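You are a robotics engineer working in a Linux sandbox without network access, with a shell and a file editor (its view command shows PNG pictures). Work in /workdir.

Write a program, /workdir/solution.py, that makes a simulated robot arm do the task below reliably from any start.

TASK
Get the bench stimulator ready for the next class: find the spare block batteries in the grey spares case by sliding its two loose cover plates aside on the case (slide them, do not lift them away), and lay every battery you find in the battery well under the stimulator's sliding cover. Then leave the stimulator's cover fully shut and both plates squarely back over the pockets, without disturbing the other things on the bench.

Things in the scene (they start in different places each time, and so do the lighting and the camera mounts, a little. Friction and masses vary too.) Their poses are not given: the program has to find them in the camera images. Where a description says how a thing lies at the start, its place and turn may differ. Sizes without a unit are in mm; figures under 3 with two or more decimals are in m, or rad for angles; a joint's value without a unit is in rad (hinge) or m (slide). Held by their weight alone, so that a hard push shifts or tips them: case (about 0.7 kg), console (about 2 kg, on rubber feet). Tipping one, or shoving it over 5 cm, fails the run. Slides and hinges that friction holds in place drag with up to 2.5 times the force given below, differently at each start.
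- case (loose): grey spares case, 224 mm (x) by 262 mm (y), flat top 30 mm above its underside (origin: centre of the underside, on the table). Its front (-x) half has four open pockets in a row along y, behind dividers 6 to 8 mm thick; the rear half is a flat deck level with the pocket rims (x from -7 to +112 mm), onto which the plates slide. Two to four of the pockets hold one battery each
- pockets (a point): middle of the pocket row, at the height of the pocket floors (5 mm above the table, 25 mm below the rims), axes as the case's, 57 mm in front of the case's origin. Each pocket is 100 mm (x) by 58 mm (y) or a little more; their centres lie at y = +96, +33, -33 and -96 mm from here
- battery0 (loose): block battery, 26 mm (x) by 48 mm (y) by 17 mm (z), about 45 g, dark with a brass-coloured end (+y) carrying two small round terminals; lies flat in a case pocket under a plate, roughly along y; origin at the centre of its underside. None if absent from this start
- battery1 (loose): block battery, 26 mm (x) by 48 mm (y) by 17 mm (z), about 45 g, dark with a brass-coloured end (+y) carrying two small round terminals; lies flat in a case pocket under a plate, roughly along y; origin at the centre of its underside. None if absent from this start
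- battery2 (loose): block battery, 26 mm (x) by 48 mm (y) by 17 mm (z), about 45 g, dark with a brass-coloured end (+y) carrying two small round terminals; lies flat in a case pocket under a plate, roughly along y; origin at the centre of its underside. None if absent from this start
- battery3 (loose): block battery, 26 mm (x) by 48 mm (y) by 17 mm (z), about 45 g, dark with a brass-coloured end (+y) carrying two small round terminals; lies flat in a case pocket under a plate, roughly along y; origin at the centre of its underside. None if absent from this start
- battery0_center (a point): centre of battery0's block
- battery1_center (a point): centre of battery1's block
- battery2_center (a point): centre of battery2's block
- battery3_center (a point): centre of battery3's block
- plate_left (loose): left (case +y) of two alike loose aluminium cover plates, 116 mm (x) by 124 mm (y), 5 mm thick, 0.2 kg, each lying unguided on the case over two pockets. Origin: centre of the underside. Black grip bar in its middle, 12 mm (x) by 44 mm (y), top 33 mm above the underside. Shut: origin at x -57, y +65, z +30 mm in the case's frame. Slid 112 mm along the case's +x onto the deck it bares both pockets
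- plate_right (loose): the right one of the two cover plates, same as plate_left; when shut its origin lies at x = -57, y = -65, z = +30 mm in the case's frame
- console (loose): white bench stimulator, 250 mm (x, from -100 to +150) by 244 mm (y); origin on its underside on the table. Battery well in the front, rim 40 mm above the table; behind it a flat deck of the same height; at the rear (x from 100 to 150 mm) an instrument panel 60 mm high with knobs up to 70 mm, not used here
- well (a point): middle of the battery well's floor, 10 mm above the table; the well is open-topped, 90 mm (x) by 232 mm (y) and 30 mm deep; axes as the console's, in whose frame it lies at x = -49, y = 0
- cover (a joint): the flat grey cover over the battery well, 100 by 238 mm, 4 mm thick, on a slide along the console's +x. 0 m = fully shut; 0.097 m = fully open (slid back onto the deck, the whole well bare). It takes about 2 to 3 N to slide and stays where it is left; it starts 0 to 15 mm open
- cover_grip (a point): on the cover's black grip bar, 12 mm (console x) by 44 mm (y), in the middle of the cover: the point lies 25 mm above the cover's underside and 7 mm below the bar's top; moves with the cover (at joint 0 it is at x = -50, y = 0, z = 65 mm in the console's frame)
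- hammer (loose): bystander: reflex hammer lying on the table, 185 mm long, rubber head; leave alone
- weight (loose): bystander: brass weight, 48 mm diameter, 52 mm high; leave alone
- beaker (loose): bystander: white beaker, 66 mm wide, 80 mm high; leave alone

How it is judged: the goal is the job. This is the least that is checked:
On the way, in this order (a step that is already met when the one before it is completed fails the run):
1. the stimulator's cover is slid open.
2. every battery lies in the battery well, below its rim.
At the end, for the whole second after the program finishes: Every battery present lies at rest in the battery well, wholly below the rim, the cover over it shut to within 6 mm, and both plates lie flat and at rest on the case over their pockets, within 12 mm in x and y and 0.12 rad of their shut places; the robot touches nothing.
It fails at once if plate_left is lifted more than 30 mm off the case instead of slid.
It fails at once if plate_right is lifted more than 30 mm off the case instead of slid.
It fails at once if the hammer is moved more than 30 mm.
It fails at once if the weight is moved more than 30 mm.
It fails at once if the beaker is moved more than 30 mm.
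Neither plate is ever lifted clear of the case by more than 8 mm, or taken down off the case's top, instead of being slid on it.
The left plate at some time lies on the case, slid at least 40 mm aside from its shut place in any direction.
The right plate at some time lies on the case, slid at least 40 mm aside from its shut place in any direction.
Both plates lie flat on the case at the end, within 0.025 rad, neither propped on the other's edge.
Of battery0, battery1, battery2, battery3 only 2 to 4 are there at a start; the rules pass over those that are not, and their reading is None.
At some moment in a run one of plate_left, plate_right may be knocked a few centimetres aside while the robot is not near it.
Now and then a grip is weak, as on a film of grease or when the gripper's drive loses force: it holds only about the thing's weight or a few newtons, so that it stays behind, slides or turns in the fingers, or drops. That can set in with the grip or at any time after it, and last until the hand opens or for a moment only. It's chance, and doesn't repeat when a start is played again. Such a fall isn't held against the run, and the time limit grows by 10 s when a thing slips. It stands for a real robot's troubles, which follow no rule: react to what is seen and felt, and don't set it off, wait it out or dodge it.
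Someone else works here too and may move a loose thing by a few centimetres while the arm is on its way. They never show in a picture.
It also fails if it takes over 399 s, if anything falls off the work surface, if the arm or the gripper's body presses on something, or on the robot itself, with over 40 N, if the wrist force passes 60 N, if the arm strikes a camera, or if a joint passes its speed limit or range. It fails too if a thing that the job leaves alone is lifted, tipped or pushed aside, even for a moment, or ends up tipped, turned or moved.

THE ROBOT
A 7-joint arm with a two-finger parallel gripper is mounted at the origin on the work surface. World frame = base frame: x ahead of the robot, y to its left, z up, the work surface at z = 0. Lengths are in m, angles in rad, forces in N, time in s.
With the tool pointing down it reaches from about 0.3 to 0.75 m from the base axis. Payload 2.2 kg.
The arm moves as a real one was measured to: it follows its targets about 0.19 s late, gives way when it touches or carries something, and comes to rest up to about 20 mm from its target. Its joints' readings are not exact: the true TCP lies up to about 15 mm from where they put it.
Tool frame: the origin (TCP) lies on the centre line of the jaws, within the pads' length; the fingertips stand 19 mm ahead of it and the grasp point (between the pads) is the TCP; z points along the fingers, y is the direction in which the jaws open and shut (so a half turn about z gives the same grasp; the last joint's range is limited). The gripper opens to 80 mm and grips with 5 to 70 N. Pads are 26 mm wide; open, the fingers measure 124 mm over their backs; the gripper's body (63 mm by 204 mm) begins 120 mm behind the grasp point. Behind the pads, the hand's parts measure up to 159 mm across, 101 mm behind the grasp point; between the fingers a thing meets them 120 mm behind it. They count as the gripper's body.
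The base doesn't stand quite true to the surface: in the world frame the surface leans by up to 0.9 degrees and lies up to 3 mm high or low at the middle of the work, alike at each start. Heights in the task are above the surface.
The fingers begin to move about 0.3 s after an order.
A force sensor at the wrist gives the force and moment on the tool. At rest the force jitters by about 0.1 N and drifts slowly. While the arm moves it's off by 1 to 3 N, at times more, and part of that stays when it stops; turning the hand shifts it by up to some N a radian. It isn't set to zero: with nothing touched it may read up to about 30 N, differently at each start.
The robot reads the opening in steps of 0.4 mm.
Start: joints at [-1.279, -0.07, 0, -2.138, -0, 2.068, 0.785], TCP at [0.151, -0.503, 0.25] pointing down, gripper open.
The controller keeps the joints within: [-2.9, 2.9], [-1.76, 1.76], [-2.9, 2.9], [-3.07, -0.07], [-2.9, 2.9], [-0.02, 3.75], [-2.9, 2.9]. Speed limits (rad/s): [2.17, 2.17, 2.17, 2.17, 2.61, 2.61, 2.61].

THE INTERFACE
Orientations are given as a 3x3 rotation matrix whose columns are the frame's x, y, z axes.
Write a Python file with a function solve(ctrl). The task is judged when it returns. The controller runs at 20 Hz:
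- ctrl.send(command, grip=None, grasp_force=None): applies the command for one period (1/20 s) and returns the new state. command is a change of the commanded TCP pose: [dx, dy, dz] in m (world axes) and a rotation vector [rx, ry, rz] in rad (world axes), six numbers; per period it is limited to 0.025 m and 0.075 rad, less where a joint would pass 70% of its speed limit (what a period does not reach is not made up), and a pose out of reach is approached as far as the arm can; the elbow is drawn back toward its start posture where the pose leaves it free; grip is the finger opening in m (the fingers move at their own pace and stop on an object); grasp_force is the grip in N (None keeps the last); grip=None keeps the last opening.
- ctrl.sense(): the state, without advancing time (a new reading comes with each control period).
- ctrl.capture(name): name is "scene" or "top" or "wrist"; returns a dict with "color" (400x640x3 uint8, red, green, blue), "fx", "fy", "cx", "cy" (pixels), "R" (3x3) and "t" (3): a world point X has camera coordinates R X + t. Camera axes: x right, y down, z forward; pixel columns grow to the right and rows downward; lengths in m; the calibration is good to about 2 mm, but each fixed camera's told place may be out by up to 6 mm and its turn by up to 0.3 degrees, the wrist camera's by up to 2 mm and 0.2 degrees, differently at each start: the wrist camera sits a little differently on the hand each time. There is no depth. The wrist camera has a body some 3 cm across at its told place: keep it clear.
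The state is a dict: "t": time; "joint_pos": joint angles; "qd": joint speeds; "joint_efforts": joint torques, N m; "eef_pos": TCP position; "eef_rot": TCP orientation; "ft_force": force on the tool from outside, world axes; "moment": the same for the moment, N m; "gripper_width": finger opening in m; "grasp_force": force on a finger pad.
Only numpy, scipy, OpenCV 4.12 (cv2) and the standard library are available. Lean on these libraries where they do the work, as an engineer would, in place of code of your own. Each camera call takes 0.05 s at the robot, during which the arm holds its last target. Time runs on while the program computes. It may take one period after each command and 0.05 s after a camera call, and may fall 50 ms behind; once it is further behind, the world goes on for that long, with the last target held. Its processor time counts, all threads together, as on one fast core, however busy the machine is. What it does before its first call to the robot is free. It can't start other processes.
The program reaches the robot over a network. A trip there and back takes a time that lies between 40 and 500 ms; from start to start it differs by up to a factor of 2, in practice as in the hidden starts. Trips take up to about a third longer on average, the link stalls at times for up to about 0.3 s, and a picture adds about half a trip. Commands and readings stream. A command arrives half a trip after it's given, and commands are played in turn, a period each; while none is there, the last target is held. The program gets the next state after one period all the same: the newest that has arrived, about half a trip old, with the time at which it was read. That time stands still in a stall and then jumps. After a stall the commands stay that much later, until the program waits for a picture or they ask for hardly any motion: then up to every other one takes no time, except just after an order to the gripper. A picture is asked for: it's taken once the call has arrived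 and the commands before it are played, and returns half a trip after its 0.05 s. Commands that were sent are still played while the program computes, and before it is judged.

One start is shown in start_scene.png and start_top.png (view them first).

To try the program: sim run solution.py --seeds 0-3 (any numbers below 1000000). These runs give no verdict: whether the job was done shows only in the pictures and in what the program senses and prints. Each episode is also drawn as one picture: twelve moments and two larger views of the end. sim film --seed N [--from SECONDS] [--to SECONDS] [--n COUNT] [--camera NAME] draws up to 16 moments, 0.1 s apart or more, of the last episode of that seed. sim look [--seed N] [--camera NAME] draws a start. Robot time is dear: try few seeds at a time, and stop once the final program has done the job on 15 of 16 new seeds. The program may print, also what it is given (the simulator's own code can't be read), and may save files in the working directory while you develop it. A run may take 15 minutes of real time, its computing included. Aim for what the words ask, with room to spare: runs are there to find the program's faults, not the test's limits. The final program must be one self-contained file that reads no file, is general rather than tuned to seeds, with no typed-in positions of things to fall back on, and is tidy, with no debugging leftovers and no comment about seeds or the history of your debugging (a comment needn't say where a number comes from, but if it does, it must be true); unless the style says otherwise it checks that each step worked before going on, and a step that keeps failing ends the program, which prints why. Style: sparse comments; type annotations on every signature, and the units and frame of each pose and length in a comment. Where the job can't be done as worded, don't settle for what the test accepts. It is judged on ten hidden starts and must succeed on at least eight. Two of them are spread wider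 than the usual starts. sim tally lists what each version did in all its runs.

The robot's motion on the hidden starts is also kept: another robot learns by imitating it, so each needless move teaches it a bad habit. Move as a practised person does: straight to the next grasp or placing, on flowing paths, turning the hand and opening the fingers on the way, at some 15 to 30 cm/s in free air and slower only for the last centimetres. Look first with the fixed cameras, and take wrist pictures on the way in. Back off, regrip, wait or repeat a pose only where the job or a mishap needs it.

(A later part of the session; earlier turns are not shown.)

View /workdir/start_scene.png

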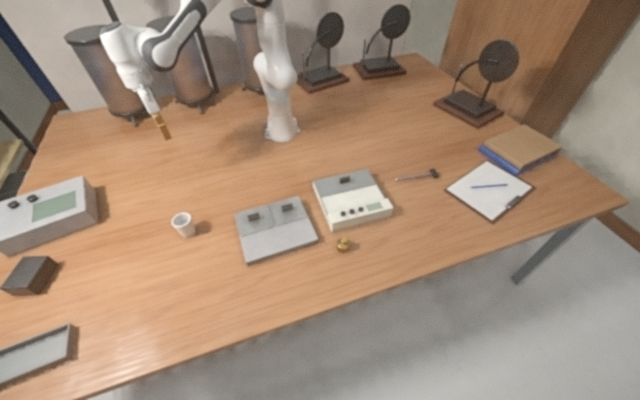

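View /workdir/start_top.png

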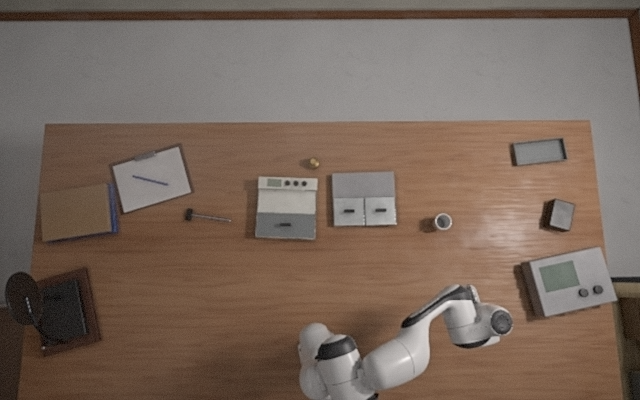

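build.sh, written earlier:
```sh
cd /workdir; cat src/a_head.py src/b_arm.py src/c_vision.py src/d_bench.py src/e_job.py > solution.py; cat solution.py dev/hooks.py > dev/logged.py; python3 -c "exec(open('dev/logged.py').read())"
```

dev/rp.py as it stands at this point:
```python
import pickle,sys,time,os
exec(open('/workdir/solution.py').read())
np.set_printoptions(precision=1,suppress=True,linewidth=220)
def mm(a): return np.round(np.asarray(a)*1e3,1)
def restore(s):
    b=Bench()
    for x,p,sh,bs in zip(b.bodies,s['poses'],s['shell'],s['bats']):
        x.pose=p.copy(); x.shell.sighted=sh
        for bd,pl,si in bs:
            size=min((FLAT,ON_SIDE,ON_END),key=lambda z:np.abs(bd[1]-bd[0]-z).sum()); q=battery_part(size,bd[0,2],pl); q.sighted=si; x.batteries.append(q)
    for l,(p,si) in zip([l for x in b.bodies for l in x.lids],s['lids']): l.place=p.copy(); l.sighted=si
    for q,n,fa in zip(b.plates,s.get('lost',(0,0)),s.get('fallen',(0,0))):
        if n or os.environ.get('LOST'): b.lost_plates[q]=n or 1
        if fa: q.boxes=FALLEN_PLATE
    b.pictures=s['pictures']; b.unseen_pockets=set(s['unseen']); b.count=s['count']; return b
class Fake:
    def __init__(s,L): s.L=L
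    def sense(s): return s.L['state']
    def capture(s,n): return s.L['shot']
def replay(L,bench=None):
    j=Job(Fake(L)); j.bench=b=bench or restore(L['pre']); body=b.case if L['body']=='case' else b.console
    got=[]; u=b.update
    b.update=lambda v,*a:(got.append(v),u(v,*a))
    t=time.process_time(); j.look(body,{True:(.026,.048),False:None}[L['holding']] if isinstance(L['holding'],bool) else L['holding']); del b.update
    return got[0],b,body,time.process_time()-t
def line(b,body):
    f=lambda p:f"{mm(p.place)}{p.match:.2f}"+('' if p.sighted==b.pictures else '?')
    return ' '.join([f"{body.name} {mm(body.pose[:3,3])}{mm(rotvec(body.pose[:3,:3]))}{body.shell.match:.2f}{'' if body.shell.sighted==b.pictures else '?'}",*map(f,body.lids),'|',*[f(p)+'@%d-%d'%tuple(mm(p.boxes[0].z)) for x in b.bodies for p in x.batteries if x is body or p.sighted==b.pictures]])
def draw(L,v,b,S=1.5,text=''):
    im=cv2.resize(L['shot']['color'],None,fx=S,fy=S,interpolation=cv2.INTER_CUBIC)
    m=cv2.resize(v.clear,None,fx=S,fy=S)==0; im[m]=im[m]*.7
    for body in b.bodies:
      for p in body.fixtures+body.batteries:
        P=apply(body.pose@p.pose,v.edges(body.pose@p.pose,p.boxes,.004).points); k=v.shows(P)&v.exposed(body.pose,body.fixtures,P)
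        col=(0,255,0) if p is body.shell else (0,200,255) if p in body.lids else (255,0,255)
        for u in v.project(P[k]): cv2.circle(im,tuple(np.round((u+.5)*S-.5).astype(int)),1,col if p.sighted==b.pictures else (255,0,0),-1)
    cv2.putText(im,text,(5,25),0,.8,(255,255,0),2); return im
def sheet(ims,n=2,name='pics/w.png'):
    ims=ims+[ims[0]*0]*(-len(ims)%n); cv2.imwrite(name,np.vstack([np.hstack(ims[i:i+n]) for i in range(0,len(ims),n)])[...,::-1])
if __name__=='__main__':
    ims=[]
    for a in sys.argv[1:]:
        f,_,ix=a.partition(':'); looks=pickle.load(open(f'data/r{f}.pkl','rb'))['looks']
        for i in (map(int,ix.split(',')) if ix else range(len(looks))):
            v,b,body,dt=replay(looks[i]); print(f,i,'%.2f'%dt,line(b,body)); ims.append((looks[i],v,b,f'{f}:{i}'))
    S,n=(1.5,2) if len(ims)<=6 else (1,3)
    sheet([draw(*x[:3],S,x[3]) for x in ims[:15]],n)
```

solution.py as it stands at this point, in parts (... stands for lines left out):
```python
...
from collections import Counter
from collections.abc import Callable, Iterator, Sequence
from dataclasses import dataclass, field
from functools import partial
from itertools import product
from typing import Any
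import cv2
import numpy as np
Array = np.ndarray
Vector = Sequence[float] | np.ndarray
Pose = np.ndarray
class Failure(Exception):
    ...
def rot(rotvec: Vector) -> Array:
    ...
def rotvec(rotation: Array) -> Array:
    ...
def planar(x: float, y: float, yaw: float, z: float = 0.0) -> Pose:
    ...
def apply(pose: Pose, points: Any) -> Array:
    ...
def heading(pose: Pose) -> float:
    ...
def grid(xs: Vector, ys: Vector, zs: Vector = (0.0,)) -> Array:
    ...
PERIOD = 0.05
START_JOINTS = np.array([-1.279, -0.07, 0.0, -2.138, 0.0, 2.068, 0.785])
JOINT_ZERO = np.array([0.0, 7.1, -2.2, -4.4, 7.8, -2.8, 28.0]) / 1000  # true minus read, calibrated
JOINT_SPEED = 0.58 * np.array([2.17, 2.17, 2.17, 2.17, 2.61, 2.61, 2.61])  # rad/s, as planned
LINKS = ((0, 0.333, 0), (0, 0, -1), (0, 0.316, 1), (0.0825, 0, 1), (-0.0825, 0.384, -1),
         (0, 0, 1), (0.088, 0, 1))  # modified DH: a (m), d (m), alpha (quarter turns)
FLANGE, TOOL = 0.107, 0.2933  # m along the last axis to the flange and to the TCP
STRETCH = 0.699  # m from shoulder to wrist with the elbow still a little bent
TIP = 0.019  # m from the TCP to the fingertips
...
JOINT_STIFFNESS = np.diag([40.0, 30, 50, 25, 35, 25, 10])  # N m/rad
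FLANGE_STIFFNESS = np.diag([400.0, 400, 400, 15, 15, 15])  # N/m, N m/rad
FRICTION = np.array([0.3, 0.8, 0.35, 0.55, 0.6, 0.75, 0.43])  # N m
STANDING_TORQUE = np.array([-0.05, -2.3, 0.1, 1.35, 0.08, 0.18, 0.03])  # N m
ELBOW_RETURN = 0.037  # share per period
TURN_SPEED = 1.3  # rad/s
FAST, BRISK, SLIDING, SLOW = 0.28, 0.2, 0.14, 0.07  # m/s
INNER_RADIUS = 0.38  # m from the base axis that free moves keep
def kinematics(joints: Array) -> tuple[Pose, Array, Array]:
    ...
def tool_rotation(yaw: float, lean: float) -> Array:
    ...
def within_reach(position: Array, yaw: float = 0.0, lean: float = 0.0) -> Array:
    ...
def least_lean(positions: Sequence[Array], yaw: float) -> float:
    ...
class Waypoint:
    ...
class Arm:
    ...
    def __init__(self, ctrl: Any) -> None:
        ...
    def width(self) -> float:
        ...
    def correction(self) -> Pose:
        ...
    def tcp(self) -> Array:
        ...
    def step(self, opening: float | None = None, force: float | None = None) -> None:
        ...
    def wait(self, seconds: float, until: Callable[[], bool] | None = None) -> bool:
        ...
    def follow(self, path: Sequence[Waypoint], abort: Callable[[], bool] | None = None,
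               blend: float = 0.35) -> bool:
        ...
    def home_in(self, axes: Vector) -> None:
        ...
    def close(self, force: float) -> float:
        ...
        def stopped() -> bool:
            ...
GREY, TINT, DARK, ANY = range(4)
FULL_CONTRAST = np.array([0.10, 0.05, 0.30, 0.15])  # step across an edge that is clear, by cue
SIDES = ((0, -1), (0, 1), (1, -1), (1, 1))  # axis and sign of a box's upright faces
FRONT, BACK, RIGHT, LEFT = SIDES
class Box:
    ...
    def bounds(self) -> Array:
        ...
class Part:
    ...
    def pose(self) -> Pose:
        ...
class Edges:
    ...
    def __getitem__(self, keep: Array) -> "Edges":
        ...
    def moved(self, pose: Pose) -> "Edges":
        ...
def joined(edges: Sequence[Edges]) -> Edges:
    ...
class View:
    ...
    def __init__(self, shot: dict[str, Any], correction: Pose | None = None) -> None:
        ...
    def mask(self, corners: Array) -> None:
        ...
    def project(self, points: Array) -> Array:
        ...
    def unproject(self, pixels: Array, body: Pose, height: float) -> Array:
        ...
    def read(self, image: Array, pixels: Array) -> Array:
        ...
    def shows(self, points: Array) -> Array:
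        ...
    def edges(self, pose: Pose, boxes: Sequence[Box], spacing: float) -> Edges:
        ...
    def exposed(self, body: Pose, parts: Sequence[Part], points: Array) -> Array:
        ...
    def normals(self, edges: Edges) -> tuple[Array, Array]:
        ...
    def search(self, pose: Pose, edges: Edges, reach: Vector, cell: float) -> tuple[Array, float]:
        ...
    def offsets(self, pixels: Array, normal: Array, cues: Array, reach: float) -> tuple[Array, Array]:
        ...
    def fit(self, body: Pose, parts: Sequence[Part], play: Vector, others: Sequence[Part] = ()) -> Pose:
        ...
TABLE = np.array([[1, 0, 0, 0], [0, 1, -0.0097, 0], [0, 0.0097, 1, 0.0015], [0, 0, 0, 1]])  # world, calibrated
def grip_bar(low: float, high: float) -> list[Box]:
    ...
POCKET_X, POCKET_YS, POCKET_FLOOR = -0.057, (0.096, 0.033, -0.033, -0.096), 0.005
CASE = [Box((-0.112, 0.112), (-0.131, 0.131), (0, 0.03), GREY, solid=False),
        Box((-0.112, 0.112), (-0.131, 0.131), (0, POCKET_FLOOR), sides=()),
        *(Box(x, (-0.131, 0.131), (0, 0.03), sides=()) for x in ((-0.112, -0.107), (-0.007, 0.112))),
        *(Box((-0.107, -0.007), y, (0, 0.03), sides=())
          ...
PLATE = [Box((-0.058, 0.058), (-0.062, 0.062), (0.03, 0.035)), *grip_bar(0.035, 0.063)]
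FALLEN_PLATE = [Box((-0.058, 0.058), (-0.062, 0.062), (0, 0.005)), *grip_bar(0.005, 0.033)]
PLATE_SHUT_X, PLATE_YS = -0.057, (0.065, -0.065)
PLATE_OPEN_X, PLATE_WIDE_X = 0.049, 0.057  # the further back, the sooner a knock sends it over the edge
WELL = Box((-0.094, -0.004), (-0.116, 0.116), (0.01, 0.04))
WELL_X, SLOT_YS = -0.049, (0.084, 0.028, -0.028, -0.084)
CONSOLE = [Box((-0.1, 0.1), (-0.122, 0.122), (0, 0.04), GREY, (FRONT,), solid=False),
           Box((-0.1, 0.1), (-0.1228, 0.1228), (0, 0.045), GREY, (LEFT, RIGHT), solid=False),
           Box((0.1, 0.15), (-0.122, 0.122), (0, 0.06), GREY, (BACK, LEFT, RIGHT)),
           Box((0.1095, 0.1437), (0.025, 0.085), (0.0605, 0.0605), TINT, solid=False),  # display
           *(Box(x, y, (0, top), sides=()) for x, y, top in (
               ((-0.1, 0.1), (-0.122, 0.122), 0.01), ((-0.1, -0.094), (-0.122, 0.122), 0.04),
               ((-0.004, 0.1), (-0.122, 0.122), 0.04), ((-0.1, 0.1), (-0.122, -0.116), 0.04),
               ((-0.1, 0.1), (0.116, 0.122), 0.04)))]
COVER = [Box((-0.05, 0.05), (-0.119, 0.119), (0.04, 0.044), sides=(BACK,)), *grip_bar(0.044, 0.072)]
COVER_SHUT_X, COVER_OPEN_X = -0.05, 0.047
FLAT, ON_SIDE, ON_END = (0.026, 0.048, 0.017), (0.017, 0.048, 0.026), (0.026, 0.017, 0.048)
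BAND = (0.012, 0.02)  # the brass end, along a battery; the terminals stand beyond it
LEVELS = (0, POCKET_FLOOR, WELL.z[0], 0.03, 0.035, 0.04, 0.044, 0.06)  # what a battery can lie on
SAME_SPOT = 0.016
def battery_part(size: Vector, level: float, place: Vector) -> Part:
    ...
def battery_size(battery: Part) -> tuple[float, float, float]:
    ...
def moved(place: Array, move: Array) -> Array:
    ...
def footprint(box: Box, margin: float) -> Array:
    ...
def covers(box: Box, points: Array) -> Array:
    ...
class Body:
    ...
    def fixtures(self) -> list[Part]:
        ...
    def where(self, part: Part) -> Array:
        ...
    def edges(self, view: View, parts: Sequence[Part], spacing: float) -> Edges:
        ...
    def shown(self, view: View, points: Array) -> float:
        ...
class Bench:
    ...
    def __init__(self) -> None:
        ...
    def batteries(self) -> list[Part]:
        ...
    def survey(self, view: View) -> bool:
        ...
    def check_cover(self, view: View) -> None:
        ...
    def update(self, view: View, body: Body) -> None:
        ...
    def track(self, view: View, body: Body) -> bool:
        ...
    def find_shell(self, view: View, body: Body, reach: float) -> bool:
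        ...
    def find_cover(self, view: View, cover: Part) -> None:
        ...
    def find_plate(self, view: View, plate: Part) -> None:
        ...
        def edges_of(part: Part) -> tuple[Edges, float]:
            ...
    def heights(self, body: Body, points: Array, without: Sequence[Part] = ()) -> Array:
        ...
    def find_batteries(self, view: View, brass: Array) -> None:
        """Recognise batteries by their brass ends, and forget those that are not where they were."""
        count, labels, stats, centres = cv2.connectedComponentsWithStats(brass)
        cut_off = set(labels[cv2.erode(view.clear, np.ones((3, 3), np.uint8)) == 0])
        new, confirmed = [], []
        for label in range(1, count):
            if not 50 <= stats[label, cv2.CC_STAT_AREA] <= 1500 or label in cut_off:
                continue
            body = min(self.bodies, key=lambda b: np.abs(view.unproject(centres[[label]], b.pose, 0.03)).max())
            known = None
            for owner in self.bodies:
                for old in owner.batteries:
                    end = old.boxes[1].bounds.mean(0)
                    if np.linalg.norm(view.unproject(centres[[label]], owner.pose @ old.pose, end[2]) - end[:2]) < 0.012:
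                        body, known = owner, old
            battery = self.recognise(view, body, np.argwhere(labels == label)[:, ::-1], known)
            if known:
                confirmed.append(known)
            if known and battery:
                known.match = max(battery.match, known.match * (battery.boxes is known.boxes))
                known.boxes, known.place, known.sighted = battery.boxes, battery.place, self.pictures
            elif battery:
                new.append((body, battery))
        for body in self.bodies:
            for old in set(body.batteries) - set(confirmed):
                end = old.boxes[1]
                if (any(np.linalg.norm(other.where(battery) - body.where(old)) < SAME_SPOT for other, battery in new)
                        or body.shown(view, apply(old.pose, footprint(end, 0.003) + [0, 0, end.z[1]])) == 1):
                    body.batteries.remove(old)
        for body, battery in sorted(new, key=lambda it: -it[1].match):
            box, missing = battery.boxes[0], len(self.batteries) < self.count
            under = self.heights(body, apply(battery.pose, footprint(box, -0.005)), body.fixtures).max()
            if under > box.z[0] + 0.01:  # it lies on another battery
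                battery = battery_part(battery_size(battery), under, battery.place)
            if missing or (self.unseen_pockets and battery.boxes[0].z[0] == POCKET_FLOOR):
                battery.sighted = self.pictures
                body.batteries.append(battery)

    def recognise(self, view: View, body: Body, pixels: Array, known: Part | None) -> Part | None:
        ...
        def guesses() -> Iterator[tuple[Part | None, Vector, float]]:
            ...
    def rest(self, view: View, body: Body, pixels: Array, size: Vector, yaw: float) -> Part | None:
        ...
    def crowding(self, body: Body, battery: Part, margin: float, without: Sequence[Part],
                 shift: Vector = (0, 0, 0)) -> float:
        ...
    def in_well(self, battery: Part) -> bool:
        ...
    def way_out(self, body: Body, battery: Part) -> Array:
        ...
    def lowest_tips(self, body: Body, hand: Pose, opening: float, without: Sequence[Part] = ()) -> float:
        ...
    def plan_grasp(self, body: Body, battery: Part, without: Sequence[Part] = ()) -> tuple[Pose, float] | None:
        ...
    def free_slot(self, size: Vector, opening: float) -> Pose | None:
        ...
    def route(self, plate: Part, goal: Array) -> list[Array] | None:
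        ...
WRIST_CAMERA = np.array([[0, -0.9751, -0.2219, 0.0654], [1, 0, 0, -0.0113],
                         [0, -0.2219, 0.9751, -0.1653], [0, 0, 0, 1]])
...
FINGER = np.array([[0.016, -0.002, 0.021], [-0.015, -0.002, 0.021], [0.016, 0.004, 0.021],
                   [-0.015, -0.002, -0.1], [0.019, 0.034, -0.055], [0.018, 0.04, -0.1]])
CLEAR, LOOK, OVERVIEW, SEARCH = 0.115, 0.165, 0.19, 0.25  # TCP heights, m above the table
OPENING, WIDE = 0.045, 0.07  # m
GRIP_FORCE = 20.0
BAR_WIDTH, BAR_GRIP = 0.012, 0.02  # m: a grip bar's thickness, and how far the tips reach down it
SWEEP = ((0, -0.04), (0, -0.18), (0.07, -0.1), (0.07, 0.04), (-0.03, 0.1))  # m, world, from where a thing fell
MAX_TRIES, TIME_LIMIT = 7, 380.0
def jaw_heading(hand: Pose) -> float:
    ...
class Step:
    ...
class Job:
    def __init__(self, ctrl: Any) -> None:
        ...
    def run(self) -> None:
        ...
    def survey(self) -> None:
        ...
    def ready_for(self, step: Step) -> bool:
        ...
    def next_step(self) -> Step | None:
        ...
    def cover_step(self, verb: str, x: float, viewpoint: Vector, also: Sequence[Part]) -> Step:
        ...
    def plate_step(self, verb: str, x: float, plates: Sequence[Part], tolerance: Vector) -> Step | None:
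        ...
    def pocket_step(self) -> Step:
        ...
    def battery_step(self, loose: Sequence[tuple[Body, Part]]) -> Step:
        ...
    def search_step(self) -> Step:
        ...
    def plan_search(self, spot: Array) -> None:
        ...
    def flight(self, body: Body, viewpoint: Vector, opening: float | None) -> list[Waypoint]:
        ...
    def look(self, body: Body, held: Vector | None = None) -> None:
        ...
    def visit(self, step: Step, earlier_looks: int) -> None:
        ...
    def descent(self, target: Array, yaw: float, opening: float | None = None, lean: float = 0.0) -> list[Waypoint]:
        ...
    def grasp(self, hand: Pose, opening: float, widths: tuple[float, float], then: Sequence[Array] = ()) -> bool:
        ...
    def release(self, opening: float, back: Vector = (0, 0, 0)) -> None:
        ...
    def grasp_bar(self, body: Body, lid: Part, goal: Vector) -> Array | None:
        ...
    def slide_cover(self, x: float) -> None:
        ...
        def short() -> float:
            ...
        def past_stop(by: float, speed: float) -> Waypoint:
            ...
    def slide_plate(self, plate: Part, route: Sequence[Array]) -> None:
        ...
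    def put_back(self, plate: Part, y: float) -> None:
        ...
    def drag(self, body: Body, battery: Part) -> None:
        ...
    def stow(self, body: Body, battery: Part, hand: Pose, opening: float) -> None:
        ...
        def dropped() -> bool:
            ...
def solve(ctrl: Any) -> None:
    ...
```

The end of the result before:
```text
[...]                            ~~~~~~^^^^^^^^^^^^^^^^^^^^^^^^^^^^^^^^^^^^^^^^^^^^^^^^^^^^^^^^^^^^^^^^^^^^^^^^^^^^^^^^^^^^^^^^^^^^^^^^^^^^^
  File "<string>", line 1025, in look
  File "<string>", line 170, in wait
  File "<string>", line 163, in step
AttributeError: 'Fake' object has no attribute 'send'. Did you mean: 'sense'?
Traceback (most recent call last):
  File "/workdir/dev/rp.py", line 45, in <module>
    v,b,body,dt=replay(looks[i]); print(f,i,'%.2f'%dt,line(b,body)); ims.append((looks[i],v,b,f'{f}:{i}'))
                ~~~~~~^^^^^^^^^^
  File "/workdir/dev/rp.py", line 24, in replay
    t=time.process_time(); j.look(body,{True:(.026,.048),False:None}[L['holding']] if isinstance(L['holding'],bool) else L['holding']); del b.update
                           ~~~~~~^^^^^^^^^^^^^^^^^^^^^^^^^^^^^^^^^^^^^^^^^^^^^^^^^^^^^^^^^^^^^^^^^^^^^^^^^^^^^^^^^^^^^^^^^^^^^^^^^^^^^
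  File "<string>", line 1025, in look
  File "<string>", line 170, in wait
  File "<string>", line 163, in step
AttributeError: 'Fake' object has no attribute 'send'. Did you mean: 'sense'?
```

```bash
cd /workdir && export OMP_NUM_THREADS=1 && python3 - <<'E'
exec(open('dev/ed.py').read())
sub(B,"if missing or (self.unseen_pockets and battery.boxes[0].z[0] == POCKET_FLOOR):","if missing or battery.boxes[0].z[0] in (POCKET_FLOOR, WELL.z[0]):")
sub('dev/rp.py',"    def capture(s,n)","    def send(s,*a,**k): return s.L['state']\n    def capture(s,n)")
E
bash dev/build.sh; for f in 2 3 6 7 8 9 10 11 12 13d 14d 15 15d 16d 17d; do python3 dev/rp.py $f 2>&1 | tail -40; done > /tmp/all2.txt; grep -c . /tmp/all2.txt; grep -E '\][01]\.[0-9]+@(5-31|10-36|5-53|10-58|[2346][0-9]-)|\]0\.[0-7][0-9]@|Error' /tmp/all2.txt | grep -v ^13d| sed 's/\[[^|]*|/|/'; sort -k3 -n -r /tmp/all2.txt | head -5 | cut -c1-30; grep -E '^1[47]d' /tmp/all2.txt | sed 's/\[[^|]*|/|/' | head -32
```

```text
287
7 7 0.28 case | [ -59.4  -95.7 -186.6]0.00?@5-22 [-52.7  97.8 -87.8]0.80@5-31 [-58.3 -32.9  80.9]0.00?@5-22
15 19 0.24 console | [-50.3  88.2  11.4]0.75@10-27 [-51.9  27.8 -86.2]0.96@10-27 [-52.3 -28.7 -42.1]1.00@10-27 [-51.9 -89.2  -2.6]0.00?@10-27
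15 22 0.11 console | [-50.3  88.3  19.1]0.00?@10-27 [-51.   47.1 -21.1]0.00@27-44
15 23 0.10 console | [-50.3  88.3  19.1]0.00?@10-27 [-51.1  46.8 -20.9]1.00@27-44
15d 8 0.07 console | [-52.1  80.1   1.7]0.95@10-36
16d 15 0.21 console | [-52.  -84.7  -8.4]0.00?@10-27 [-76.7  56.6 -65.7]0.70@10-36 [-56.4 -29.3   2.8]1.00@10-27
8 3 0.96 case [499.  219.6   3
9 7 0.87 case [ 608.3 -294.9  
2 11 0.67 case [641.1 221.8   
10 7 0.61 case [637.2 184.3   
12 4 0.58 case [ 637.4 -237.3 
14d 0 0.11 console |
14d 1 0.07 case |
14d 2 0.10 case | [-49.4  33.5  67.3]1.00@5-22
14d 3 0.16 case | [-48.8  33.5  71.5]1.00@5-22 [-53.9  96.6 -11.9]1.00@5-22 [ -66.9  -34.  -170. ]0.95@5-22
14d 4 0.12 case | [-48.5  34.   70.4]1.00@5-22 [-53.6  94.7 -12.5]0.83@5-22 [ -66.2  -33.6 -178.2]0.92@5-22 [-65.2 -94.4 188.9]1.00@5-22
14d 5 0.09 case | [-53.2  98.1  26.1]1.00@5-22 [ -65.6  -32.8 -123.4]0.96@5-22 [-65.2 -94.4 188.9]0.00?@5-22 [-80.6 202.5  72.6]1.00@0-17
14d 6 0.06 console |
14d 7 0.06 case | [-65.2 -94.4 188.9]0.00?@5-22 [ -65.9  -32.8 -169.5]0.00?@5-22 [-81.3 202.8  76.6]0.92@0-17
14d 8 0.11 console | [-49.2  83.2   1.3]1.00@10-27
14d 9 0.11 case | [-65.4 -93.6 187.2]1.00@5-22 [ -65.8  -32.6 -105.5]1.00@5-22
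14d 10 0.42 case | [-65.8 -93.5 187.2]1.00@5-22
14d 11 0.12 console | [-49.1  83.2   3.5]0.00?@10-27 [-49.7  26.5  12.5]1.00@10-27
14d 12 0.17 console | [ -46.7  198.8 1395. ]1.00@0-17 [-49.1  83.2   3.5]0.00?@10-27 [-49.8  27.5  12.6]1.00@10-27 [-50.7 -29.4   1.2]1.00@10-27
14d 13 0.05 case | [ -45.8  197.3 1388.9]0.96@0-17
14d 14 0.12 console | [-49.1  83.2   3.5]0.00?@10-27 [-49.8  27.6  13.9]0.00?@10-27 [-50.6 -29.7   7. ]1.00@10-27
14d 15 0.13 console | [-49.1  83.2   3.5]0.00?@10-27 [-49.8  27.6  13.9]0.00?@10-27 [-50.7 -29.7   1.9]1.00@10-27 [ -50.3  -86.7 3137.3]1.00@10-27
14d 16 0.12 case |
14d 17 0.08 case |
14d 18 0.06 case |
17d 0 0.13 console |
17d 1 0.10 case |
17d 2 0.11 case |
17d 3 0.19 case | [ -55.8   94.4 -123.6]0.96@5-22 [-57.8  33.1 184.7]0.96@5-22
17d 4 0.17 case | [-58.   32.7 206.2]1.00@5-22 [ -56.3   92.8 -111.1]0.96@5-22
17d 5 0.06 console |
17d 6 0.08 case | [ -56.3   93.  -120. ]1.00@5-22
17d 7 0.08 case | [-30.2  90.8 -44. ]0.92@5-22
17d 8 0.09 case | [-32.1  90.   -5.4]0.88@5-22
17d 9 0.10 case | [-36.7  90.  -13.9]0.96@5-22
17d 10 0.07 case | [-34.5 101.5  -9.1]1.00@5-22
17d 11 0.10 case | [-32.1 100.2  -6.3]0.92@5-22
17d 12 0.12 case | [-44.9  89.5   1. ]0.83@5-22
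```

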